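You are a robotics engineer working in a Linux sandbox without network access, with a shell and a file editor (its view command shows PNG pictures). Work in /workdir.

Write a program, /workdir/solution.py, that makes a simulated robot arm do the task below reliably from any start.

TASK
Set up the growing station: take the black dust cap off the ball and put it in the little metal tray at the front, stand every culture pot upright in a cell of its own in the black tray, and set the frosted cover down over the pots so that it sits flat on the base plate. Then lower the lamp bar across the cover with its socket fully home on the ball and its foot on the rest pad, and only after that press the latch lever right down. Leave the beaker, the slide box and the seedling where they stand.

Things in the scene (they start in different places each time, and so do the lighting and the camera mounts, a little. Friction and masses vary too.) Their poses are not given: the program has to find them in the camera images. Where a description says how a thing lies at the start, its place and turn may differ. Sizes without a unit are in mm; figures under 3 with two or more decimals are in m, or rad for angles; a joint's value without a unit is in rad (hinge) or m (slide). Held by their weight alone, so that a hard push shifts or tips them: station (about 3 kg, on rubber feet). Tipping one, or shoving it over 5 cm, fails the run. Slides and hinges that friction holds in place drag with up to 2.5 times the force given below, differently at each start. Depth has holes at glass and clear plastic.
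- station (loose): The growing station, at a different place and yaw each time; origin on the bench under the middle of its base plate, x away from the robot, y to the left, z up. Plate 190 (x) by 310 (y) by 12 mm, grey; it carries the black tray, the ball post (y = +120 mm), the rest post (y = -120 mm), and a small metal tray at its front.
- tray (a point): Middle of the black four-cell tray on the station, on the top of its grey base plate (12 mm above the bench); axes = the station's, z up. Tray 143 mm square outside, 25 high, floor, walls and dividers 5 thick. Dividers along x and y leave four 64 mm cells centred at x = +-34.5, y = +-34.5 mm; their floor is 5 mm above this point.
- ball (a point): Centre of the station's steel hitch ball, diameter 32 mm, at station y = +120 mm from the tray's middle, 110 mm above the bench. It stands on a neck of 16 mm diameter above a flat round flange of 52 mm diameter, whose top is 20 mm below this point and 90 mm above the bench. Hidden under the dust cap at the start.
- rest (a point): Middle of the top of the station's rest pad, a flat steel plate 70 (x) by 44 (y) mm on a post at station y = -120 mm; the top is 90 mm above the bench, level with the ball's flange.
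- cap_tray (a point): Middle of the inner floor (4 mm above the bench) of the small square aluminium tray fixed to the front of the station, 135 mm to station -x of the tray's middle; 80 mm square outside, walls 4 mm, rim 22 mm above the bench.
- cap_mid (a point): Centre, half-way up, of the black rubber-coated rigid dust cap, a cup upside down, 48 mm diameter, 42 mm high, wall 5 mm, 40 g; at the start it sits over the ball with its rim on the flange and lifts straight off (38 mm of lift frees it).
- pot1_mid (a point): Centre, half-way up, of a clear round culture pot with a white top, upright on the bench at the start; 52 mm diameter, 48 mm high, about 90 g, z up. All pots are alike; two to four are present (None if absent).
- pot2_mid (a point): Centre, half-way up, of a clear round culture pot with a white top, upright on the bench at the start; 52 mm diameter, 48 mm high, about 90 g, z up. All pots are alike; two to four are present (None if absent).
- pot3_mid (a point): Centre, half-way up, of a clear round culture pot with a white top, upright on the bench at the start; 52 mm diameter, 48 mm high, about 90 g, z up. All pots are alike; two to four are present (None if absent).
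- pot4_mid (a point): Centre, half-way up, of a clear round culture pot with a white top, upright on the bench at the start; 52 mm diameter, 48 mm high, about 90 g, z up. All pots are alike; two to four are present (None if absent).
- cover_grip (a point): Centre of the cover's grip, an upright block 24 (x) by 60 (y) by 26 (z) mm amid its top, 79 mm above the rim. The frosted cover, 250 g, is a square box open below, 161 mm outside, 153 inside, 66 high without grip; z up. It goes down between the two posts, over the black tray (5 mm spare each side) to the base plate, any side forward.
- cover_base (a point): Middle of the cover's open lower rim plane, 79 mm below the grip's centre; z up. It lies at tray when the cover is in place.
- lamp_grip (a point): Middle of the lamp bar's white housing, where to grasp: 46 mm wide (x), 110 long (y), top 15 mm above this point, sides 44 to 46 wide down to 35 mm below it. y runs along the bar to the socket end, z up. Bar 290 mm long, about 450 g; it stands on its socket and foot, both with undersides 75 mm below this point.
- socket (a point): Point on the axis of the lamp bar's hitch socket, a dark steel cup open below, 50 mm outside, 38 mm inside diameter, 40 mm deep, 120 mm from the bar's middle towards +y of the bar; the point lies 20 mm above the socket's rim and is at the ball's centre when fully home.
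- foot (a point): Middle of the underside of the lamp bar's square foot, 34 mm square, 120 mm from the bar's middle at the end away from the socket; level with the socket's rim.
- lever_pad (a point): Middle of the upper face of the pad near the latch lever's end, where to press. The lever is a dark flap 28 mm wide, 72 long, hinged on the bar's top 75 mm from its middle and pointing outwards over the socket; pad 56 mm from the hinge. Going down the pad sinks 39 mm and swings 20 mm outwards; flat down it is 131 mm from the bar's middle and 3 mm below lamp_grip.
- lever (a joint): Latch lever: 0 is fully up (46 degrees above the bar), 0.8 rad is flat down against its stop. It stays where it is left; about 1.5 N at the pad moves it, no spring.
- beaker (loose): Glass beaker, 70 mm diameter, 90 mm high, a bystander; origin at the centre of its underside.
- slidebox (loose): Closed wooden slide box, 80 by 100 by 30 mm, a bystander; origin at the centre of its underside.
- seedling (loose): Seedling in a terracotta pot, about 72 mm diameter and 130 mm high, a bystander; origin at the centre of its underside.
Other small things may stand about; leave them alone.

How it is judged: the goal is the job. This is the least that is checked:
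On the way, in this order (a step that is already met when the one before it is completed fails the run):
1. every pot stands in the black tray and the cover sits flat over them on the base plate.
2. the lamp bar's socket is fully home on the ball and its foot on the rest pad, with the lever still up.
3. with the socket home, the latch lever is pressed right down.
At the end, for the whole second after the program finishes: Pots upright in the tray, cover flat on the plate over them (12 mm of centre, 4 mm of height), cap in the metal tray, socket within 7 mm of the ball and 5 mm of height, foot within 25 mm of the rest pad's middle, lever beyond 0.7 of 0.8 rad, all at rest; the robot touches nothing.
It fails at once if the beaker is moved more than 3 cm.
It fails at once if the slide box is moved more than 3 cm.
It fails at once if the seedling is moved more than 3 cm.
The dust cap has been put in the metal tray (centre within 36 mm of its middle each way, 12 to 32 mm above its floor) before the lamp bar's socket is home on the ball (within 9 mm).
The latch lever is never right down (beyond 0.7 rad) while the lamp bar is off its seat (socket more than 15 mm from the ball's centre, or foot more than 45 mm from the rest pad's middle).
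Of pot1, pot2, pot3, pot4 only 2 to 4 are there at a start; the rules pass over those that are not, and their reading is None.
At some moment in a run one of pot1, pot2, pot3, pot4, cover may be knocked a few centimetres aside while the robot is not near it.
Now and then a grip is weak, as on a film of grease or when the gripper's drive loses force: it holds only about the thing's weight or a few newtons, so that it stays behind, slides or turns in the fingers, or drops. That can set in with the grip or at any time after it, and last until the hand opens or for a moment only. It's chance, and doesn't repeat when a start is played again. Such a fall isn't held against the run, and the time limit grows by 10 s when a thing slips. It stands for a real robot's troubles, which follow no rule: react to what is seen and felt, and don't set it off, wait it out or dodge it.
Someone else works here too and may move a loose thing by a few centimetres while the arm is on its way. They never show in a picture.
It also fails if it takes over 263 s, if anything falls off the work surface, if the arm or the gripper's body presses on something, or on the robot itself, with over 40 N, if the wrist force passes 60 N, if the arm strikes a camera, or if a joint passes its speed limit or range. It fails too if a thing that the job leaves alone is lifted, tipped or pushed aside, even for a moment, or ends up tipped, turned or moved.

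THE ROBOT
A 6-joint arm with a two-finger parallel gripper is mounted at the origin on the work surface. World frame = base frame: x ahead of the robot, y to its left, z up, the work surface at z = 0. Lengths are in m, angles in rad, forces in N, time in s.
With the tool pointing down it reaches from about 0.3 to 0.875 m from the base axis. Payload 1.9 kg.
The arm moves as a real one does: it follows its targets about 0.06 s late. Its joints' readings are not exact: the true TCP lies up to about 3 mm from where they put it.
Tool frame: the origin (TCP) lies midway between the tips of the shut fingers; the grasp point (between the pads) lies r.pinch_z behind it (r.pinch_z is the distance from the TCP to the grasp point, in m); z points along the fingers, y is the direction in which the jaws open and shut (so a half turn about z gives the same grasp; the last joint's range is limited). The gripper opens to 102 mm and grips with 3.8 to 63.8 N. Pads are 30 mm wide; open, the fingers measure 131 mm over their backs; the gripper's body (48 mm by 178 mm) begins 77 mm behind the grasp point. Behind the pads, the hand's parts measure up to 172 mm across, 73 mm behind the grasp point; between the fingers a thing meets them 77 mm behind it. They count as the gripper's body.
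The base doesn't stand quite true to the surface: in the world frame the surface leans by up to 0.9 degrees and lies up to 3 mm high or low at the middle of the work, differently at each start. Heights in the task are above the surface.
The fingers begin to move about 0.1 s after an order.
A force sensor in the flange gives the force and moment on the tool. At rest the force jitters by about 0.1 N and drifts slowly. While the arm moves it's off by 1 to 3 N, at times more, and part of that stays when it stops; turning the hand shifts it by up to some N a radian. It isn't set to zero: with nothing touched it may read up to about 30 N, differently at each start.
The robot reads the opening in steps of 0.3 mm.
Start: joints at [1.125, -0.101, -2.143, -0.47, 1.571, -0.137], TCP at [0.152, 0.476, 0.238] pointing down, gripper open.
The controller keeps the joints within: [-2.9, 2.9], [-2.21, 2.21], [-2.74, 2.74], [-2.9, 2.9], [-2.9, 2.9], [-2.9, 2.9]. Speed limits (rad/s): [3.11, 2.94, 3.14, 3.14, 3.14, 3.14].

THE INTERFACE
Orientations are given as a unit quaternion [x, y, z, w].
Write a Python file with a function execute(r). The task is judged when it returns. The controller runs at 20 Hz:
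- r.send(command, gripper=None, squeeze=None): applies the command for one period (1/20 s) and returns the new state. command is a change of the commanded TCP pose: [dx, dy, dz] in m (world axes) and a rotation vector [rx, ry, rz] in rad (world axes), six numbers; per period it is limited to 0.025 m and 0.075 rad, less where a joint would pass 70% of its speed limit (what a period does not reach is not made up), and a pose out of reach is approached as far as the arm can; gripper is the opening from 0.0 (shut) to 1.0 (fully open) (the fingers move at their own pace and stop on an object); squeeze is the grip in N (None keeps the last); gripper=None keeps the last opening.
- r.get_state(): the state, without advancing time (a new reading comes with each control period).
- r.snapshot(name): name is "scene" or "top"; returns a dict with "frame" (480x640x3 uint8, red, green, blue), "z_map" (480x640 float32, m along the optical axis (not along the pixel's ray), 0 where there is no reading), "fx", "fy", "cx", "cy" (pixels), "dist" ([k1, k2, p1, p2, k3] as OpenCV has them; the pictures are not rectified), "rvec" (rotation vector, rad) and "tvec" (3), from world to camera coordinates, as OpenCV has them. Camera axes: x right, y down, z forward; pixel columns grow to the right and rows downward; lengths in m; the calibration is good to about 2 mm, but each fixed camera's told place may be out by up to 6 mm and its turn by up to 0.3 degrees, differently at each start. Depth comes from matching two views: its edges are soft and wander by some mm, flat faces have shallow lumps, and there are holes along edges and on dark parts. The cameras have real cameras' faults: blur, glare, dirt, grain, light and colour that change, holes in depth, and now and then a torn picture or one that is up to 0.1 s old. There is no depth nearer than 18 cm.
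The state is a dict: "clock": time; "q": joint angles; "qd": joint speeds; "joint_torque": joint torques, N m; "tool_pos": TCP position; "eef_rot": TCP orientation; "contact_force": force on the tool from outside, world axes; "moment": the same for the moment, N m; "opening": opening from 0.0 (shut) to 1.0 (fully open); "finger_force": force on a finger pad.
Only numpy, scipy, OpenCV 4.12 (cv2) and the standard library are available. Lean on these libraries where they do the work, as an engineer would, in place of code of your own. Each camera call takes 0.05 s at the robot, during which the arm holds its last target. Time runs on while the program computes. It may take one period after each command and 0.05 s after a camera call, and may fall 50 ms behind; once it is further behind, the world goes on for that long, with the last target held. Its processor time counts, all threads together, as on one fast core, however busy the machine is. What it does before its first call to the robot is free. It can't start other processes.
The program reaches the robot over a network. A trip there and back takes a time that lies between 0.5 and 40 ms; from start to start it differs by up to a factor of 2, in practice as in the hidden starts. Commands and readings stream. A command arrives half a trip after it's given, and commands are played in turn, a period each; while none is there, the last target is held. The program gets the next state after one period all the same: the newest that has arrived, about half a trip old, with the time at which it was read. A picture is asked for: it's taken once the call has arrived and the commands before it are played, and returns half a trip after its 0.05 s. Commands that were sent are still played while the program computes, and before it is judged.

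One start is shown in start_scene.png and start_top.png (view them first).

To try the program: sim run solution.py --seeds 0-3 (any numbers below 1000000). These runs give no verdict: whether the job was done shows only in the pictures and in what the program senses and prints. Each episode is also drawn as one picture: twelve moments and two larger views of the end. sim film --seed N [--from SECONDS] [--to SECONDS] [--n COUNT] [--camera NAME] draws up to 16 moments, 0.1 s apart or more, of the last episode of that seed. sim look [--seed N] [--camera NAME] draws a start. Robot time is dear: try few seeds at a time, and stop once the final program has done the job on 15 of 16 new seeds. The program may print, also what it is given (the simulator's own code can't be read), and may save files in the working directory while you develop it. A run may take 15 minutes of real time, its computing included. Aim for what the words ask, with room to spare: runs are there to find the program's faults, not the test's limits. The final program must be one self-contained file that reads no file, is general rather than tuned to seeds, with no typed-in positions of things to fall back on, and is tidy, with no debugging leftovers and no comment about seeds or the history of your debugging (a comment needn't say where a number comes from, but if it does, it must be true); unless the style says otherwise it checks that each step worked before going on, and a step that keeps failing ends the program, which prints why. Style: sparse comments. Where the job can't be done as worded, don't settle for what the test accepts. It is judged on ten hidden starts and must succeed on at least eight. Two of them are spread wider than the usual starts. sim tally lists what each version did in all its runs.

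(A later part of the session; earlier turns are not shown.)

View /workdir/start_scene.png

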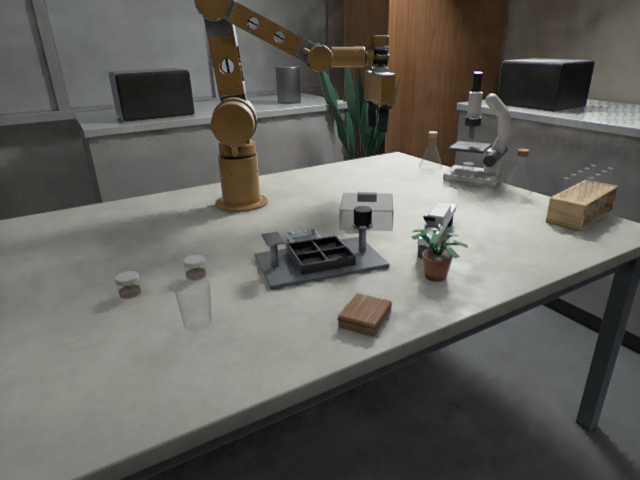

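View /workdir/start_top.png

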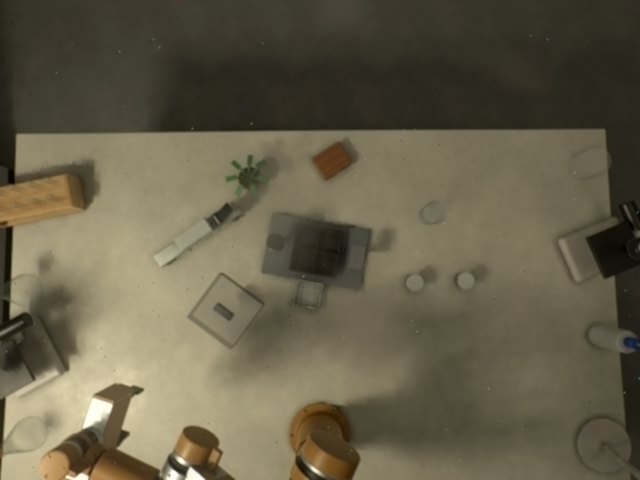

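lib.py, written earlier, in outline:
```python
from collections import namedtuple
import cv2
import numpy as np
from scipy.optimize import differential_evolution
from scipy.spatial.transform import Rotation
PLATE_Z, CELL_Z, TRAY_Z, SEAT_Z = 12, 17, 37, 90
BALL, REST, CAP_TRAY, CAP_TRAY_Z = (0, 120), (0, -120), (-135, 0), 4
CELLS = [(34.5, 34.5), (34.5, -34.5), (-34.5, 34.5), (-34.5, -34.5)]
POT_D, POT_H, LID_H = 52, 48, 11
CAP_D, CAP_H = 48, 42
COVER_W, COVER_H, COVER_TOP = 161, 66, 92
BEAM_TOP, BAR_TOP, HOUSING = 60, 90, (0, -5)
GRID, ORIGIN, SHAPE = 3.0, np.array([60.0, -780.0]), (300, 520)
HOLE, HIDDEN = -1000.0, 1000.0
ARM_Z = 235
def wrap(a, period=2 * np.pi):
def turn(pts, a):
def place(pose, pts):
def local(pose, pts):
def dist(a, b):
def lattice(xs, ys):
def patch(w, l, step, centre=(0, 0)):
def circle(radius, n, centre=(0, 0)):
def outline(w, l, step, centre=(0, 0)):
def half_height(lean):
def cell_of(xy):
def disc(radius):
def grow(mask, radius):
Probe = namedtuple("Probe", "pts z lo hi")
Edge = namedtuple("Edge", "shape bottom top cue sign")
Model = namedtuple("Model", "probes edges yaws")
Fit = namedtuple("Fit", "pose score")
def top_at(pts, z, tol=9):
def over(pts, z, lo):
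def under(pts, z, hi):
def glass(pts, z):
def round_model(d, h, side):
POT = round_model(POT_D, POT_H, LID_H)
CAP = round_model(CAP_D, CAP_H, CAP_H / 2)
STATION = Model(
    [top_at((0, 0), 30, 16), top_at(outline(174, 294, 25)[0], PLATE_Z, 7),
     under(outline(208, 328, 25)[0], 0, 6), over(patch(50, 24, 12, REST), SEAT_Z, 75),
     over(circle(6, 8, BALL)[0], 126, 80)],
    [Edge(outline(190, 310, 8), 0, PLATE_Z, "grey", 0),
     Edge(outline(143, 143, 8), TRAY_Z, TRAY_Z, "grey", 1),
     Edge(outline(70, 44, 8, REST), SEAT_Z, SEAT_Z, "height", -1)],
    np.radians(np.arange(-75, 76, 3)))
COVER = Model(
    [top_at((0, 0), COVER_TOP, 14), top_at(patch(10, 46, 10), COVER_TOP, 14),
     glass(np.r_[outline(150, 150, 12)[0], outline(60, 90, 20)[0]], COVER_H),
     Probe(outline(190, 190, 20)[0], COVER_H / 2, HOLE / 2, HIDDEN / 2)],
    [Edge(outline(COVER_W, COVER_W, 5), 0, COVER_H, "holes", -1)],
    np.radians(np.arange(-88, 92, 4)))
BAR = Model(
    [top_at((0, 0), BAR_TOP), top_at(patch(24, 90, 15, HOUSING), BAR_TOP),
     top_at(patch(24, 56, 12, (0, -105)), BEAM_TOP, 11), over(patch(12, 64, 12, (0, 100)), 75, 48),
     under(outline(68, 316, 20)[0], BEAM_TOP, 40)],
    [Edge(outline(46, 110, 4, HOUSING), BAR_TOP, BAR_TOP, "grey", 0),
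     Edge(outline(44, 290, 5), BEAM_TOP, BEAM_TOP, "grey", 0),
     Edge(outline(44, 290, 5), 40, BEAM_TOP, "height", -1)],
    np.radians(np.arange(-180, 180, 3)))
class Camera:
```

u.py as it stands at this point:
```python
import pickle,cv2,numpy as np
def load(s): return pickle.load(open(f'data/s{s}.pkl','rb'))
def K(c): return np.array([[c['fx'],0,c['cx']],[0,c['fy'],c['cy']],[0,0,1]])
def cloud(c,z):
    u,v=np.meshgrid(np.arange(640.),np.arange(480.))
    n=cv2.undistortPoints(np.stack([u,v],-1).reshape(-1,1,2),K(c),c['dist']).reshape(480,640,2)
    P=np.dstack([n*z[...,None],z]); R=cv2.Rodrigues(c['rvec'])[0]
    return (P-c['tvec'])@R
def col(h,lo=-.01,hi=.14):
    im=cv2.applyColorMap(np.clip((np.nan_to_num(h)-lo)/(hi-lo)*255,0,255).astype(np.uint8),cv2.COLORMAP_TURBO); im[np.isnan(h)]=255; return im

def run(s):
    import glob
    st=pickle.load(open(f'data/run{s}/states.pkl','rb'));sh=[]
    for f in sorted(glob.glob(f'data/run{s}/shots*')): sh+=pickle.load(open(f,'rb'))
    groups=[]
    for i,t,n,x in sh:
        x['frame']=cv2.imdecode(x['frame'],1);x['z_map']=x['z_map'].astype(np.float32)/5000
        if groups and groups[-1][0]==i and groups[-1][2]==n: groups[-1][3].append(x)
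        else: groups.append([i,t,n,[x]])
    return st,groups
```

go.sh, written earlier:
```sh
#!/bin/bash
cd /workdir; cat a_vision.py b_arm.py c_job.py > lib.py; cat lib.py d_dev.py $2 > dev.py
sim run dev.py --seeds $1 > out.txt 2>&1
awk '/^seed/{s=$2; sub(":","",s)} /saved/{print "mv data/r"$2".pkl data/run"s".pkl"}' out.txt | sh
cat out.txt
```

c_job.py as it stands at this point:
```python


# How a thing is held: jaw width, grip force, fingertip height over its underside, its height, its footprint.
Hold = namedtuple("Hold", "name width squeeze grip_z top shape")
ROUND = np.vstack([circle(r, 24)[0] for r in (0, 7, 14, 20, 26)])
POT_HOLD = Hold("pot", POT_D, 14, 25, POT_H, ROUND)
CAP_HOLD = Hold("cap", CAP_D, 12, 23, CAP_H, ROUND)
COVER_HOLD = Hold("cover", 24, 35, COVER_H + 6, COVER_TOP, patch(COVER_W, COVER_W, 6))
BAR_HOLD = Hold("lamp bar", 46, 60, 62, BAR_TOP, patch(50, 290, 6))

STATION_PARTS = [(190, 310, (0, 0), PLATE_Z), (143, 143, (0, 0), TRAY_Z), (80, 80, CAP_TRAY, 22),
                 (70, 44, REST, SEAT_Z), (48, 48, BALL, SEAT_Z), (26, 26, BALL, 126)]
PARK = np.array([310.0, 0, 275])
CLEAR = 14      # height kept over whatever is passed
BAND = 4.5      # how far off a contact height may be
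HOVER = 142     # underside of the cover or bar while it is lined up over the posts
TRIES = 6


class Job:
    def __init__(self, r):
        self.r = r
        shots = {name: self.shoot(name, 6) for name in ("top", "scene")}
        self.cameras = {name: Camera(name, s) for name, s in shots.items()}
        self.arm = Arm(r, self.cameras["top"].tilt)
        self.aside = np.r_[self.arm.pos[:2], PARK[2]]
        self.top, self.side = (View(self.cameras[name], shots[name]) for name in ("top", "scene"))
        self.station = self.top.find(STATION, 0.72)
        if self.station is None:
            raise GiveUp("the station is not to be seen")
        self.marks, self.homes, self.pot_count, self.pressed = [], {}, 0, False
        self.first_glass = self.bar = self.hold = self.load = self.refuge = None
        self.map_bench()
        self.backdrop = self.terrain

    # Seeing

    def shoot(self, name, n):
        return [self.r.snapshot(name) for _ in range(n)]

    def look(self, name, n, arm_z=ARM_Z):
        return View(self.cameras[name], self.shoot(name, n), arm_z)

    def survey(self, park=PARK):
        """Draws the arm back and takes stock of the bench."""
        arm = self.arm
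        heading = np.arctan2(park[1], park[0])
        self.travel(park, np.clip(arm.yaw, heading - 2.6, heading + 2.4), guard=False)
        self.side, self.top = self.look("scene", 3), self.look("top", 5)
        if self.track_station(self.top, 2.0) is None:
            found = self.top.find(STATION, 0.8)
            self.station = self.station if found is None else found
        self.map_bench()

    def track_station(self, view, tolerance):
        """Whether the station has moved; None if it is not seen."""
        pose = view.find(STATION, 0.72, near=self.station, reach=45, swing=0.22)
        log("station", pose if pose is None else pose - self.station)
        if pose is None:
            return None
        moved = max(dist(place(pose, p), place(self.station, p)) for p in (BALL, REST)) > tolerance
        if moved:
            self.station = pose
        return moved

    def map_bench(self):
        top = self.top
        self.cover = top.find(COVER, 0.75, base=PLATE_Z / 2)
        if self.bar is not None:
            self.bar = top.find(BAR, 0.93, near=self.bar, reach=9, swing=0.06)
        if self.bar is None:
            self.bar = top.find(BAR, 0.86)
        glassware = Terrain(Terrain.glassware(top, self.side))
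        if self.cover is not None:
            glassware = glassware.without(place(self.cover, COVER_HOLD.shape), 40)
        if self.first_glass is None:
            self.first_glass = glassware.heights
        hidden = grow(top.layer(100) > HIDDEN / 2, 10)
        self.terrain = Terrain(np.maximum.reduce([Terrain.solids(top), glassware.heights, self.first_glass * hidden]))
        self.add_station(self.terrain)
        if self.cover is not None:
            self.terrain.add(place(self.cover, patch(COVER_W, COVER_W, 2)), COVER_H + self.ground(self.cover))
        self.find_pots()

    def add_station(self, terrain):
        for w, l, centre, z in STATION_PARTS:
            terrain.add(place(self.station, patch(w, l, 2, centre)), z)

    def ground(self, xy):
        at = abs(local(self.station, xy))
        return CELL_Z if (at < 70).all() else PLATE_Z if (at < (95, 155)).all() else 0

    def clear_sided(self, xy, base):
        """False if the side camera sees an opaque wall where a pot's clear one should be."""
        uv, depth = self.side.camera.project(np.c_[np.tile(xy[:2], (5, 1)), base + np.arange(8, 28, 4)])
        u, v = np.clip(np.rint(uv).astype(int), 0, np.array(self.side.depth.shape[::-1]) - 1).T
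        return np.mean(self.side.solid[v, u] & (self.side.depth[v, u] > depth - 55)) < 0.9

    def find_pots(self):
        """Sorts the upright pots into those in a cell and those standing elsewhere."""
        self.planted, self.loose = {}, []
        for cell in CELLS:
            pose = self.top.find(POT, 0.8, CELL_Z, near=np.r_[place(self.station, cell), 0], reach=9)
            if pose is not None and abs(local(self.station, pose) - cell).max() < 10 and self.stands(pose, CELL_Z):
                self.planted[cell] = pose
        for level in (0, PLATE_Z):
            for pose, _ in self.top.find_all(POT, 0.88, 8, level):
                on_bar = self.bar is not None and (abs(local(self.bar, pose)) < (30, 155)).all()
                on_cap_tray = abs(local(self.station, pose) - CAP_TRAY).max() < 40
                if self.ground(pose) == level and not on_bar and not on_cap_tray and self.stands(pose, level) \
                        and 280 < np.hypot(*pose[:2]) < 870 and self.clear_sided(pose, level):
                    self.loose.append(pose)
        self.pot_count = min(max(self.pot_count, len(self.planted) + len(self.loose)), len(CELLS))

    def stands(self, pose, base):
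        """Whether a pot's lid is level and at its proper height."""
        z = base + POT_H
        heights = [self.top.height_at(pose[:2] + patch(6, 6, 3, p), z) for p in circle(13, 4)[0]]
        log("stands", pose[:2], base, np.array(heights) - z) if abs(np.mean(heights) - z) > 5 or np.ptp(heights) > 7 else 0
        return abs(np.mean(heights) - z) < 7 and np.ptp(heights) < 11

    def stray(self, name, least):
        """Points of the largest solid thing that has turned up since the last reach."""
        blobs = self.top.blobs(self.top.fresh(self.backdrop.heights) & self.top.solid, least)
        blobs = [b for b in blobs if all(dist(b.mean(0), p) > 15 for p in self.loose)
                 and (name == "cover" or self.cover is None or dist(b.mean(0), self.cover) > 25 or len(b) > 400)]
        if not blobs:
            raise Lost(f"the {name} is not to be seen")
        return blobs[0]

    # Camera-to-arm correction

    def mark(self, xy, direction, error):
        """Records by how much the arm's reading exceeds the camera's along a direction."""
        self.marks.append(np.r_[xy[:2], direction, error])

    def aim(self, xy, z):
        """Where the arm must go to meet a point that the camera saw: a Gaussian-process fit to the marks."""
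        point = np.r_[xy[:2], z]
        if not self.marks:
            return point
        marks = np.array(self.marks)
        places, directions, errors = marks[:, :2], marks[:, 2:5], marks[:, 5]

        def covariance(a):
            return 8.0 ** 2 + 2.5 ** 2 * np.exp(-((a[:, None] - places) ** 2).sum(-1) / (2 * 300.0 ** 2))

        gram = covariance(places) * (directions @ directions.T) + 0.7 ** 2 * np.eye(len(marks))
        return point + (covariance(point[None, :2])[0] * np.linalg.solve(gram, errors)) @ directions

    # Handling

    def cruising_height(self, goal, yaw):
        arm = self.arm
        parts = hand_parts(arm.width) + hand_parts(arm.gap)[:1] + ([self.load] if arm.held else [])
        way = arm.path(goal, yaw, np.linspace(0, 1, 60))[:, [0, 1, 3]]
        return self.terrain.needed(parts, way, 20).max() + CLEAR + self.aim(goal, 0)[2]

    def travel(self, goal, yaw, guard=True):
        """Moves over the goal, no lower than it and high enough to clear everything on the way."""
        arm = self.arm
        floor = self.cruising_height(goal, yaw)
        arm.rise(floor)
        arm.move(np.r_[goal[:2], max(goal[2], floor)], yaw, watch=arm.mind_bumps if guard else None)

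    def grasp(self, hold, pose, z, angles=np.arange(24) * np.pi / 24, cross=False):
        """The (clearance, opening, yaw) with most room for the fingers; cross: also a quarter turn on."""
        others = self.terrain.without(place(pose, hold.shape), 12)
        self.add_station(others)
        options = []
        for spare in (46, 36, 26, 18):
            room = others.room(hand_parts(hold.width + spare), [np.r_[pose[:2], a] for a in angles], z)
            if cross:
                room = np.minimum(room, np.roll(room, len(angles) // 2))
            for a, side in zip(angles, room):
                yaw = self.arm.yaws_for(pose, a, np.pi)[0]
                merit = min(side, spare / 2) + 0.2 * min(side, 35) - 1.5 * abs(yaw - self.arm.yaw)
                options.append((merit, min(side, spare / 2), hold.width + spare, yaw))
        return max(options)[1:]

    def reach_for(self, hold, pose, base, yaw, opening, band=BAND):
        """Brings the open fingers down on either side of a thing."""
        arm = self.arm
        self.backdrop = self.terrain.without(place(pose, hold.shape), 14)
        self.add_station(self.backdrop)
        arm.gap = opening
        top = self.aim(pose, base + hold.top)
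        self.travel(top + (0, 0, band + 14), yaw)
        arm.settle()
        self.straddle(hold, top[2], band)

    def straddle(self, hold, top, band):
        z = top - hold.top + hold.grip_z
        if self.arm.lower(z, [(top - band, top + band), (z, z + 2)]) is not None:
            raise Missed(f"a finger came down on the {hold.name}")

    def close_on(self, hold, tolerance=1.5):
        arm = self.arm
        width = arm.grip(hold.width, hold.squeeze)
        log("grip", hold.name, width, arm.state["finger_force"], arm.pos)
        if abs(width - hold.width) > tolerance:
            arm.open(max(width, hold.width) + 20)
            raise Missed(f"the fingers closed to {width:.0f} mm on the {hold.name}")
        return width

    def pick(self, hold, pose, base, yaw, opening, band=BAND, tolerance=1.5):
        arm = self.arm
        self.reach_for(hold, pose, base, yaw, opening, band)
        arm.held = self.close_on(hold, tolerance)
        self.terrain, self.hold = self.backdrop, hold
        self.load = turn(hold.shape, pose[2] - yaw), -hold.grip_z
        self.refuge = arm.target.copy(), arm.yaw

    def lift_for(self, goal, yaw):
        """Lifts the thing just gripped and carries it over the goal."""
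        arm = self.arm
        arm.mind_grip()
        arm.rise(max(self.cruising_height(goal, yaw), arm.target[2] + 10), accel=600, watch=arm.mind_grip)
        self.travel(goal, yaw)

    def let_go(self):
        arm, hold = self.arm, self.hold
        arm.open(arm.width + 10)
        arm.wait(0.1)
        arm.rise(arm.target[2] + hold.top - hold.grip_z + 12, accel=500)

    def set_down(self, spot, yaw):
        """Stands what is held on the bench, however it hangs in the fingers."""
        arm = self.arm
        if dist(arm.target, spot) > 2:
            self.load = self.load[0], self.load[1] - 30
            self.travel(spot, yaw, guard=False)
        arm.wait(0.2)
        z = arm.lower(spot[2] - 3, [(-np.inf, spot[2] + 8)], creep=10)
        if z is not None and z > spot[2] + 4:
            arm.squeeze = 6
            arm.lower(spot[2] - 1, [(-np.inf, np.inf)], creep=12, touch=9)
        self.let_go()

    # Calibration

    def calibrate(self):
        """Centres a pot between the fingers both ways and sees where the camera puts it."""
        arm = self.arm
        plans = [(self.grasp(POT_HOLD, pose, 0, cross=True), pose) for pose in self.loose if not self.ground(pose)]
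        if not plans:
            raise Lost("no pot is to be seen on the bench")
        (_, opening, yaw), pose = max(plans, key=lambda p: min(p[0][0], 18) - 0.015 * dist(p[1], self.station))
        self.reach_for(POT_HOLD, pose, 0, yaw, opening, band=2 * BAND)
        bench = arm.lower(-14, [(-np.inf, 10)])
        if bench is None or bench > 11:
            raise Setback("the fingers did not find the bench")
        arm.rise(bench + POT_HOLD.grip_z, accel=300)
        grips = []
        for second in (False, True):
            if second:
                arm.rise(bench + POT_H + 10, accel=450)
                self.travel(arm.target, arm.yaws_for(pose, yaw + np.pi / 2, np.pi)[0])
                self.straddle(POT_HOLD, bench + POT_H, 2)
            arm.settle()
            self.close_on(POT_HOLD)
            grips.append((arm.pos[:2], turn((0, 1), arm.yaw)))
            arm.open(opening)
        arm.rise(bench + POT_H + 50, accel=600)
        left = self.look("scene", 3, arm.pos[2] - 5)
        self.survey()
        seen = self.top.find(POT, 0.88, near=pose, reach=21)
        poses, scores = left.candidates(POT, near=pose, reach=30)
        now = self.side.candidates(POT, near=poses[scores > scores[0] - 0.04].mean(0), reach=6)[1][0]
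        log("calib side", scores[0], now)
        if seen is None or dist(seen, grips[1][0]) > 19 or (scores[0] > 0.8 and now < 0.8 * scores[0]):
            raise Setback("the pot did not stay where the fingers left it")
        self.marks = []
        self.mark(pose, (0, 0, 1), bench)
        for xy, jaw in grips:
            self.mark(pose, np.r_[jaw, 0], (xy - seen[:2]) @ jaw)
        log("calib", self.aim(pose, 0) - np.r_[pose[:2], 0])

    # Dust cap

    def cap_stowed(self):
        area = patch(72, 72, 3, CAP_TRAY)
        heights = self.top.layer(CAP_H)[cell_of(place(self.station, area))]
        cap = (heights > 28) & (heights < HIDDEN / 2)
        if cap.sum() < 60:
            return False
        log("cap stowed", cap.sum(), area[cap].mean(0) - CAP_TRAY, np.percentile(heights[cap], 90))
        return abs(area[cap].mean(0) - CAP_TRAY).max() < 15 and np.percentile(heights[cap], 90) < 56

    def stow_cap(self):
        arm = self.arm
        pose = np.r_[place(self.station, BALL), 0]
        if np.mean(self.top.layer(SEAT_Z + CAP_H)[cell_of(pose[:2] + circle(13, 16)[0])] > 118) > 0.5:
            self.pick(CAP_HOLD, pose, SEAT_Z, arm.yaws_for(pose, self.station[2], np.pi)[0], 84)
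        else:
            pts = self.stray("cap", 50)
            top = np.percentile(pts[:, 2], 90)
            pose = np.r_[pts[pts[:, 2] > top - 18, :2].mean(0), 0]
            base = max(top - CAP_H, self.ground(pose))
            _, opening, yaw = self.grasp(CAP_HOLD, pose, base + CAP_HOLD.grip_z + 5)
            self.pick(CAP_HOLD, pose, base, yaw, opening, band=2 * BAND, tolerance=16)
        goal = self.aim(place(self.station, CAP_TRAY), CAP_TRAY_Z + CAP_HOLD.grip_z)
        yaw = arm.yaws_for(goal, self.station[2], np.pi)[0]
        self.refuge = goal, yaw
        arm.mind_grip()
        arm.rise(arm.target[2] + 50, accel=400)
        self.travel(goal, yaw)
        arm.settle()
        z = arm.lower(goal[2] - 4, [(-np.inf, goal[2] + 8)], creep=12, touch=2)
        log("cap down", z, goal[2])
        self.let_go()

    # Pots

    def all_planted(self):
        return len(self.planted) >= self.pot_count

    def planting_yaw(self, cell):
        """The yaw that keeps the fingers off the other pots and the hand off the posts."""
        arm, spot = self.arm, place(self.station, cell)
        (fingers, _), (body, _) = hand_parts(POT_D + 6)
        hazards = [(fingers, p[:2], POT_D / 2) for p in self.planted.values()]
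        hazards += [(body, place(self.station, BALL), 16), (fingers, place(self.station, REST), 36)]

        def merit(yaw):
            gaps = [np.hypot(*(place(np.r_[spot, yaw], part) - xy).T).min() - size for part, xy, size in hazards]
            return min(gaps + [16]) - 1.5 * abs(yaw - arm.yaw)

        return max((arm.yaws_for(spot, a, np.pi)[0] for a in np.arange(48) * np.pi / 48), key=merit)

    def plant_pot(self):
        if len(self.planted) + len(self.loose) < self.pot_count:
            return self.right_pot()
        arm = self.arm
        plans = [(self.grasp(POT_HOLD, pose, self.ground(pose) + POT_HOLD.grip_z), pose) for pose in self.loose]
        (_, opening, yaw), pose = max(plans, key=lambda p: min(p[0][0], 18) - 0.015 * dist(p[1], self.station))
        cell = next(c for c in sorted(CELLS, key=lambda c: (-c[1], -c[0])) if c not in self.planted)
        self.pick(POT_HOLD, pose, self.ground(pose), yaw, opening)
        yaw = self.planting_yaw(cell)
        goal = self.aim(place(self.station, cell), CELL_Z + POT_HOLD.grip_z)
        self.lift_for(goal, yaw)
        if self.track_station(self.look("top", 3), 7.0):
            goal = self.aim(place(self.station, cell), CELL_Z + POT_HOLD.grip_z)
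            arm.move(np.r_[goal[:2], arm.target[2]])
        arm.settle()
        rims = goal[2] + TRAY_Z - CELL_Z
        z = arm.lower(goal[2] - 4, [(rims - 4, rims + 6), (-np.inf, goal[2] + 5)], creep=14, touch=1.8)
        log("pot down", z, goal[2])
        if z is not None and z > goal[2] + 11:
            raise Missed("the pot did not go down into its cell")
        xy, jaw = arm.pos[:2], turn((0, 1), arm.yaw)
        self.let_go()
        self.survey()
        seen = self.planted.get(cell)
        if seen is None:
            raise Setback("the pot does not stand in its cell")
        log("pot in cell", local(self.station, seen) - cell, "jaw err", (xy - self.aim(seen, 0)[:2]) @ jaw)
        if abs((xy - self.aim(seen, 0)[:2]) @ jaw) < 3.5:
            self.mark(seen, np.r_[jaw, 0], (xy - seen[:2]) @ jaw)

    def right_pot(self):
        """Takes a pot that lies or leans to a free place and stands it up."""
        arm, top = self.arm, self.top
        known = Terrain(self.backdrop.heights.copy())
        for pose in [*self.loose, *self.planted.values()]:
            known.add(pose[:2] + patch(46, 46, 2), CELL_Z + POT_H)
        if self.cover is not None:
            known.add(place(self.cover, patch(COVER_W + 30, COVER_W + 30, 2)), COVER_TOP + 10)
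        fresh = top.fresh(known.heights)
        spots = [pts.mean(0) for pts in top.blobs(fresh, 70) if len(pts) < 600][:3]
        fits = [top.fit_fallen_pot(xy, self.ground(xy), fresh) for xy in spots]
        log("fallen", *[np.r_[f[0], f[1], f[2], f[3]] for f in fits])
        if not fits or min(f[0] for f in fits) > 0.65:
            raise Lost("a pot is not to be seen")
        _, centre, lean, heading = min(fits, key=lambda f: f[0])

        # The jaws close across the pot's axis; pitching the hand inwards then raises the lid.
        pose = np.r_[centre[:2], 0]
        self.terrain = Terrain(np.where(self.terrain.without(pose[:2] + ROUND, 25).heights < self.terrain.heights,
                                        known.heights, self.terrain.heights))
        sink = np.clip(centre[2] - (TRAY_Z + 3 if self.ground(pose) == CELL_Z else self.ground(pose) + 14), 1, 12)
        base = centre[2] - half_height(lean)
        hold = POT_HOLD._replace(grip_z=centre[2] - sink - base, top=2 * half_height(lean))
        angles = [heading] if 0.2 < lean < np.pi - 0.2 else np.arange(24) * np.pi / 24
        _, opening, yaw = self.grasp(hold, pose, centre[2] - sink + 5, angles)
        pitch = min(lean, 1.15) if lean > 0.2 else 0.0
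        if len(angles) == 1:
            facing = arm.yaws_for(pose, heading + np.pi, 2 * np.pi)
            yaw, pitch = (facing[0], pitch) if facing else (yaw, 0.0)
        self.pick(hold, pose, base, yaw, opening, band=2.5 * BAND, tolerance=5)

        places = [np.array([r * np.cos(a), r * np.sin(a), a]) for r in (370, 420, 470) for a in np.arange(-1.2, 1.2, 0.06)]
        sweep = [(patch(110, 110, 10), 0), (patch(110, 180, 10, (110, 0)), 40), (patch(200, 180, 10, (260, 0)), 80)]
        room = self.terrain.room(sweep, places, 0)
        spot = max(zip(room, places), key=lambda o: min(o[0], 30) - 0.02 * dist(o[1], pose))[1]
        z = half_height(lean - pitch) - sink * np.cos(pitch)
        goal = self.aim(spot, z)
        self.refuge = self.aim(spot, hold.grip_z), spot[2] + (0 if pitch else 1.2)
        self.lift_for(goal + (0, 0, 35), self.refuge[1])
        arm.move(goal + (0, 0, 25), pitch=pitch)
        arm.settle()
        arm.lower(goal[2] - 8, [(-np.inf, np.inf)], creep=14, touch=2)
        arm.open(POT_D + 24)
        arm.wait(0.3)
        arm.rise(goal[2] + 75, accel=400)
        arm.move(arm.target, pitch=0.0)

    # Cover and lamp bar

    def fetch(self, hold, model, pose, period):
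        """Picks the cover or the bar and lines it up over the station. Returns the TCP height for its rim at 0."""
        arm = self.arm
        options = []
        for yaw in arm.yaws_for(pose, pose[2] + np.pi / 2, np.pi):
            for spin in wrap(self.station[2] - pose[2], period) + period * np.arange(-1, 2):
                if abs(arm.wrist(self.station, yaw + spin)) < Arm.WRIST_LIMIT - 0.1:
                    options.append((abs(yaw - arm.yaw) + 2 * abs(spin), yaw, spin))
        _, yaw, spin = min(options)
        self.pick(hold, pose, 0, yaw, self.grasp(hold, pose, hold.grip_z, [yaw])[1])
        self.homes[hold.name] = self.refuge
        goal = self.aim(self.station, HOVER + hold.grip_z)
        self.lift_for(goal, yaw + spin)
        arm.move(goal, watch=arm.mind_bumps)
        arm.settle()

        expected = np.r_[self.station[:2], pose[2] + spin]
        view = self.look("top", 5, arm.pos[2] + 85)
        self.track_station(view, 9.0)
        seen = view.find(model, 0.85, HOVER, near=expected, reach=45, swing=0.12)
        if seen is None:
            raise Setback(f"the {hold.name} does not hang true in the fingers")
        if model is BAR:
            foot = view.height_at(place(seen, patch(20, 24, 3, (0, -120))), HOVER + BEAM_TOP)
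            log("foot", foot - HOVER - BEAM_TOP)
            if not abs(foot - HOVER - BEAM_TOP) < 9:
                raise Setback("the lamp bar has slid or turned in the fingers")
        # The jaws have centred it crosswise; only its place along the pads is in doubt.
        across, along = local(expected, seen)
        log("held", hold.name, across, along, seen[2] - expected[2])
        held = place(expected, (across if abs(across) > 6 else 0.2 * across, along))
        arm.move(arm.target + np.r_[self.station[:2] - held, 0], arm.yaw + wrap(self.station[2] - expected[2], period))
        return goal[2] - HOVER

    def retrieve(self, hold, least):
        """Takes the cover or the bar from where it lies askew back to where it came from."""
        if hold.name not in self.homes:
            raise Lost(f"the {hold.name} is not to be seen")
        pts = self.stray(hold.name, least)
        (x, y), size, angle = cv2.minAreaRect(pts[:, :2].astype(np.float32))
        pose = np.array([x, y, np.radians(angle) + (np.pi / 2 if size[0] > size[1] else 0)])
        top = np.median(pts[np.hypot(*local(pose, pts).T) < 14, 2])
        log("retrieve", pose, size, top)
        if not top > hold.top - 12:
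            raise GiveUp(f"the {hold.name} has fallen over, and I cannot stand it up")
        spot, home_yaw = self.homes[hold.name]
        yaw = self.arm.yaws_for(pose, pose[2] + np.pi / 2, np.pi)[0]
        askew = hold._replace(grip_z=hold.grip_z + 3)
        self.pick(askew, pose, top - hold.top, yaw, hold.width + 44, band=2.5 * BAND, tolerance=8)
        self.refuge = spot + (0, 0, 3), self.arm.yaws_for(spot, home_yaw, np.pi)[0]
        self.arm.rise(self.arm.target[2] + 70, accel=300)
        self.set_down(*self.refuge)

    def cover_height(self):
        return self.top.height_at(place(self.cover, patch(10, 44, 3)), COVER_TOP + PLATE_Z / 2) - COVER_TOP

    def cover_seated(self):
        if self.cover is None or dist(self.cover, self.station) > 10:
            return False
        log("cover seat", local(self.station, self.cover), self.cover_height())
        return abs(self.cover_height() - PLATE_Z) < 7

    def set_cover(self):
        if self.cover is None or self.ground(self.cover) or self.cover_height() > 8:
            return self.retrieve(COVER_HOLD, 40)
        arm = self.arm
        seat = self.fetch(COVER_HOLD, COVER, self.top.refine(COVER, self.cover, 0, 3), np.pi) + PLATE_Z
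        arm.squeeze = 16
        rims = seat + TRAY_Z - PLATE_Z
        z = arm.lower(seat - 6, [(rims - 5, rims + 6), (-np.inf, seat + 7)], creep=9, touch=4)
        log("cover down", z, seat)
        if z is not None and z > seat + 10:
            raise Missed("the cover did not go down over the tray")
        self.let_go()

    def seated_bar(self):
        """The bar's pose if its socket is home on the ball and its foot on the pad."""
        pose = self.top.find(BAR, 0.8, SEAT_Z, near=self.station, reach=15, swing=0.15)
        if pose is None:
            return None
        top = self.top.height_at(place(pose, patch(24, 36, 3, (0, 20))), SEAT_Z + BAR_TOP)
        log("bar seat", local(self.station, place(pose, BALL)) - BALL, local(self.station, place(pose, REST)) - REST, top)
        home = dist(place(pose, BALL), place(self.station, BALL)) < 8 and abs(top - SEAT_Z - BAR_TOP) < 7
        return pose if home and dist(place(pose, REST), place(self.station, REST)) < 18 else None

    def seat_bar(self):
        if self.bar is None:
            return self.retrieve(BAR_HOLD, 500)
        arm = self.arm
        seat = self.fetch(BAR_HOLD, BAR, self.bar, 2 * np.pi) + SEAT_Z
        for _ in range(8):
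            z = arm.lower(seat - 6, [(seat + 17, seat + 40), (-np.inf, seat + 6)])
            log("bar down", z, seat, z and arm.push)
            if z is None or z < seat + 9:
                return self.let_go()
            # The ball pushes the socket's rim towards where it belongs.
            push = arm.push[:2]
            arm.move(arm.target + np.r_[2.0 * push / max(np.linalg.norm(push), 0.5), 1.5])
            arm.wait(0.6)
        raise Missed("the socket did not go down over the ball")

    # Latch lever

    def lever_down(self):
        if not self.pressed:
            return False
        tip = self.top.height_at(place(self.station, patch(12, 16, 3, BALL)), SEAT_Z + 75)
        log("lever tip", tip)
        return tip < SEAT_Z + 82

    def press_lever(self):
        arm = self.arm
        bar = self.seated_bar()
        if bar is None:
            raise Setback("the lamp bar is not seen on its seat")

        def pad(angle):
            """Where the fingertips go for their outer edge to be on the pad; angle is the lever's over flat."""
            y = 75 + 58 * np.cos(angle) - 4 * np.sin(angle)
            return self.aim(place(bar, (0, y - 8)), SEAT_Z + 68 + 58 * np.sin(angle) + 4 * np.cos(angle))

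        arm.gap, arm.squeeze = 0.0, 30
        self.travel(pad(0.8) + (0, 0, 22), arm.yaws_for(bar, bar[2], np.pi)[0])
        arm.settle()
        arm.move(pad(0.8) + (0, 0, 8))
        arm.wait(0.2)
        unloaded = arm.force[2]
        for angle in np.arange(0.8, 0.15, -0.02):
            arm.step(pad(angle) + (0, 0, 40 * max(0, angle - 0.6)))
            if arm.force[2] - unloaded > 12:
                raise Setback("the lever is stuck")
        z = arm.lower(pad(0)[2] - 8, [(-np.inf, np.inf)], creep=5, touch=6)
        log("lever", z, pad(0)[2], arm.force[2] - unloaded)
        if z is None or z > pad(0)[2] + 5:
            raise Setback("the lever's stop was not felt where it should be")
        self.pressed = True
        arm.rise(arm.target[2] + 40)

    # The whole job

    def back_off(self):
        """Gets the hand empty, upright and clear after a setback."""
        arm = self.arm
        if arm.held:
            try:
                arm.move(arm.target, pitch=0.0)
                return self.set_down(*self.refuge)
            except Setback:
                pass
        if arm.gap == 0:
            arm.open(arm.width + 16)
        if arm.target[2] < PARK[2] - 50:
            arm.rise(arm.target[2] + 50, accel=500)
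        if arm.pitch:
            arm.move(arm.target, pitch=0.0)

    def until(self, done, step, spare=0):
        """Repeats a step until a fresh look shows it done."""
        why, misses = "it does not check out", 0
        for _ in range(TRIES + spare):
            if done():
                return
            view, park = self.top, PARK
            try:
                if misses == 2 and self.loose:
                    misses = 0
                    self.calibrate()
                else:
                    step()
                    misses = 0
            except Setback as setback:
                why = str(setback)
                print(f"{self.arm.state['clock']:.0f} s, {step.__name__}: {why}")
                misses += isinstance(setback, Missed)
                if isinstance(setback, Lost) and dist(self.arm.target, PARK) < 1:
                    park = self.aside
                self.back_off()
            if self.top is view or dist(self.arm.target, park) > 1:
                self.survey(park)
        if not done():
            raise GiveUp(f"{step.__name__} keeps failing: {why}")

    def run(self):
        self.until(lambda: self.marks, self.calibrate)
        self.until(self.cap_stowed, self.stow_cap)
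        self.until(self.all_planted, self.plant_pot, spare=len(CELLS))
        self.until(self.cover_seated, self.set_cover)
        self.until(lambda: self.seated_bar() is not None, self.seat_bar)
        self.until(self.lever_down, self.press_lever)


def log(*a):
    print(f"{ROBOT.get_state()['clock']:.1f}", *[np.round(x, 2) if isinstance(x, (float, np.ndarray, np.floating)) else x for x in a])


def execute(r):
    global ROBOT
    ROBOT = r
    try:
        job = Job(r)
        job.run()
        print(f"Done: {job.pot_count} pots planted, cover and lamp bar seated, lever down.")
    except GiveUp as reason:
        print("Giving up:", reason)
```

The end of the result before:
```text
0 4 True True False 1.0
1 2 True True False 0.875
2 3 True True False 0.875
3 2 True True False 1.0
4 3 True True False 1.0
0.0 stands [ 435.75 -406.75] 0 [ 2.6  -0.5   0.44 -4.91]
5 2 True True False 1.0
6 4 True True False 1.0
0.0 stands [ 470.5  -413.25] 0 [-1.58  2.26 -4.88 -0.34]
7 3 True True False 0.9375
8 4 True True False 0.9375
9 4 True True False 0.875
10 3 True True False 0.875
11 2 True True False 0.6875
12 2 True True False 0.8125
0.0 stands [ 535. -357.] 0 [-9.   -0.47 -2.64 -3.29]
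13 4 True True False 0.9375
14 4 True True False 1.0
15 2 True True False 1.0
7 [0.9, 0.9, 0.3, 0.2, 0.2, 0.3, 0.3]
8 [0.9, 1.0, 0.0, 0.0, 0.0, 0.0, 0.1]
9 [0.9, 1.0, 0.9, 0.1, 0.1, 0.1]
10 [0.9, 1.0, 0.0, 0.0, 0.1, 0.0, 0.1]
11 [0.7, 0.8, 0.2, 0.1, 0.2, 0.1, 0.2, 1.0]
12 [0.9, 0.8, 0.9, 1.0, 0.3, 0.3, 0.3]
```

```bash
cd /workdir; python3 - <<'E'
s=open('c_job.py').read()
s=s.replace('''            if pose is not None and abs(local(self.station, pose) - cell).max() < 10 and self.stands(pose, CELL_Z):
''','''            slack = 1.0 if cell in self.felt_down else 0.6
            if pose is not None and abs(local(self.station, pose) - cell).max() < 5 + 5 * slack \\
                    and self.stands(pose, CELL_Z, slack):
''')
s=s.replace("def stands(self, pose, base):","def stands(self, pose, base, slack=1.0):").replace("abs(np.mean(heights) - z) < 7 and np.ptp(heights) < 11","abs(np.mean(heights) - z) < 7.5 * slack and np.ptp(heights) < 13 * slack")
s=s.replace("self.marks, self.homes, self.pot_count, self.pressed = [], {}, 0, False","self.marks, self.homes, self.felt_down, self.pot_count, self.pressed = [], {}, set(), 0, False")
s=s.replace('''        xy, jaw = arm.pos[:2], turn((0, 1), arm.yaw)
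        self.let_go()''','''        xy, jaw = arm.pos[:2], turn((0, 1), arm.yaw)
        if z is not None:
            self.felt_down.add(cell)
        self.let_go()''')
s=s.replace('''        if np.mean(self.top.layer(SEAT_Z + CAP_H)[cell_of(pose[:2] + circle(13, 16)[0])] > 118) > 0.5:
''','''        on_ball = np.mean(self.top.layer(SEAT_Z + CAP_H)[cell_of(pose[:2] + circle(13, 16)[0])] > 118) > 0.5
        if on_ball or self.hold is not CAP_HOLD:
''')
open('c_job.py','w').write(s)
E
time ./go.sh 13-15 h_drop.py | grep -v -e ' station ' -e ' grip '
```

```text
seed 13: ran (120.07 s, 3.21 s of it while the program computed)
  peaks (forces smoothed over 0.04 s; joint_speed as a share of its limit): {'wrist_N': 14.63, 'joint_speed': 0.5}; upsets: ['pot1 was moved 32 mm at 3.6 s', 'pot1 knocked at 46.8 s']
  printed:
    1.1 stands [ 535. -357.] 0 [-9.   -0.47 -2.64 -3.29]
    22.3 calib side 0.94 0.97
    22.3 calib [-2.43 -3.86  3.04]
    DROP 30.5167 [634.  90. 164.]
    31 s, stow_cap: it slipped out of the fingers
    45.2 cap down 44.25 29.97
    49.2 cap stowed 165 [-11.13 -11.95] 48.97
    DROP 57.675 [ 586. -102.  131.]
    58 s, plant_pot: it slipped out of the fingers
    62.2 stands [713.25  40.5 ] 17 [-2.14  3.05 10.45 -2.52]
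    62.2 stands [ 525.6  -324.65] 0 [-4.48  1.79  3.09 -0.22]
    62.4 fallen [  0.33 705.54  41.45  45.3    0.18  -0.04]
    DROP 94.4083 [683. -65. 147.]
    95 s, plant_pot: it slipped out of the fingers
    99.0 fallen
    98 s, plant_pot: a pot is not to be seen
    101.7 fallen
    101 s, plant_pot: a pot is not to be seen
    104.5 fallen
    104 s, plant_pot: a pot is not to be seen
    107.3 fallen
    107 s, plant_pot: a pot is not to be seen
    110.1 fallen
    110 s, plant_pot: a pot is not to be seen
    112.9 fallen
    112 s, plant_pot: a pot is not to be seen
    115.7 fallen
    115 s, plant_pot: a pot is not to be seen
    Giving up: plant_pot keeps failing: a pot is not to be seen
    saved 117203
seed 14: ran (63.4 s, 1.73 s of it while the program computed)
  peaks (forces smoothed over 0.04 s; joint_speed as a share of its limit): {'wrist_N': 25.12, 'joint_speed': 0.45}; upsets: ['pot4 knocked at 46.0 s']
  printed:
    23.6 stands [ 431.25 -503.25] 0 [ 0.5   2.57 -8.3  -4.88]
    23.6 stands [ 485.   -437.12] 0 [ 0.86  3.26 -6.11  0.65]
    23.6 calib side 0.73 0.82
    23.6 calib [ 3.89 -3.92  0.9 ]
    DROP 31.6 [536. -99. 163.]
    32 s, stow_cap: it slipped out of the fingers
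    35.5 stands [ 431.   -503.33] 0 [ 1.64  3.06 -6.19 -0.36]
    35.5 stands [ 484.5  -437.38] 0 [ 0.02  3.59 -3.94  0.33]
    35.5 stands [ 422.  -247.5] 0 [ -7.63   3.82  -0.66 -24.9 ]
    46.8 cap down 33.49 27.89
    50.8 stands [ 431.25 -503.25] 0 [ 3.12  3.92 -6.21 -3.27]
    50 s, stow_cap: the cap is not to be seen
    53.6 stands [ 484.92 -437.33] 0 [-0.51  2.6  -5.34  1.35]
    53 s, stow_cap: the cap is not to be seen
    56 s, stow_cap: the cap is not to be seen
    59.2 stands [ 430.75 -503.  ] 0 [ 3.16  2.04 -6.15 -1.64]
    59.2 stands [ 484.75 -437.5 ] 0 [ 0.21  3.54 -3.64  1.45]
    59 s, stow_cap: the cap is not to be seen
    62.0 stands [ 485.08 -437.17] 0 [-0.53  3.04 -4.82 -0.13]
    Giving up: stow_cap keeps failing: the cap is not to be seen
    saved 171685
seed 15: ran (62.95 s, 1.77 s of it while the program computed)
  peaks (forces smoothed over 0.04 s; joint_speed as a share of its limit): {'wrist_N': 14.86, 'joint_speed': 0.46}; upsets: ['cover knocked at 32.9 s']
  printed:
    23.1 calib side 0.94 0.94
    23.1 calib [ 2.37 -3.86  0.05]
    DROP 31.4 [657. -11. 161.]
    32 s, stow_cap: it slipped out of the fingers
    46.2 cap down 28.93 27.05
    50 s, stow_cap: the cap is not to be seen
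    53 s, stow_cap: the cap is not to be seen
    55 s, stow_cap: the cap is not to be seen
    58 s, stow_cap: the cap is not to be seen
    Giving up: stow_cap keeps failing: the cap is not to be seen
    saved 90603
seed 13 drawn, picture: /workdir/pics/film_33_13.png
seed 14 drawn, picture: /workdir/pics/film_33_14.png
seed 15 drawn, picture: /workdir/pics/film_33_15.png
3 run

real	3m21.580s
user	0m0.047s
sys	0m0.037s
```

```bash
cd /workdir; cat > vw.py <<'E'
from lib import *
from u import run,col
import sys
ims=[];cache={}
for a in sys.argv[1:]:
    s,t=a.split(',');t=float(t)
    if s not in cache: cache[s]=run(s)
    st,g=cache[s];c=Camera('top',g[0][3])
    k=min((x for x in g if x[2]=='top'),key=lambda x:abs(x[1]-t));ks=min((x for x in g if x[2]=='scene'),key=lambda x:abs(x[1]-t))
    v=View(c,k[3]);h=v.coded.copy();h[h==HOLE]=np.nan
    im=c.rectify(np.median([x['frame'] for x in k[3]],0).astype(np.uint8))[...,::-1];im=cv2.normalize(im[140:340,190:500],None,0,255,cv2.NORM_MINMAX)
    ims.append(np.hstack([cv2.resize(x,None,fx=2,fy=2,interpolation=cv2.INTER_CUBIC) for x in(im,col(h,0,160)[140:340,190:500],np.median([x['frame'] for x in ks[3]],0).astype(np.uint8)[160:360,140:450,::-1])]))
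cv2.imwrite('pics/p.png',np.vstack(ims))
E
cat a_vision.py b_arm.py c_job.py > lib.py; python3 vw.py 13,61.5 13,98 14,35 14,50 15,49.5
```

View /workdir/pics/p.png

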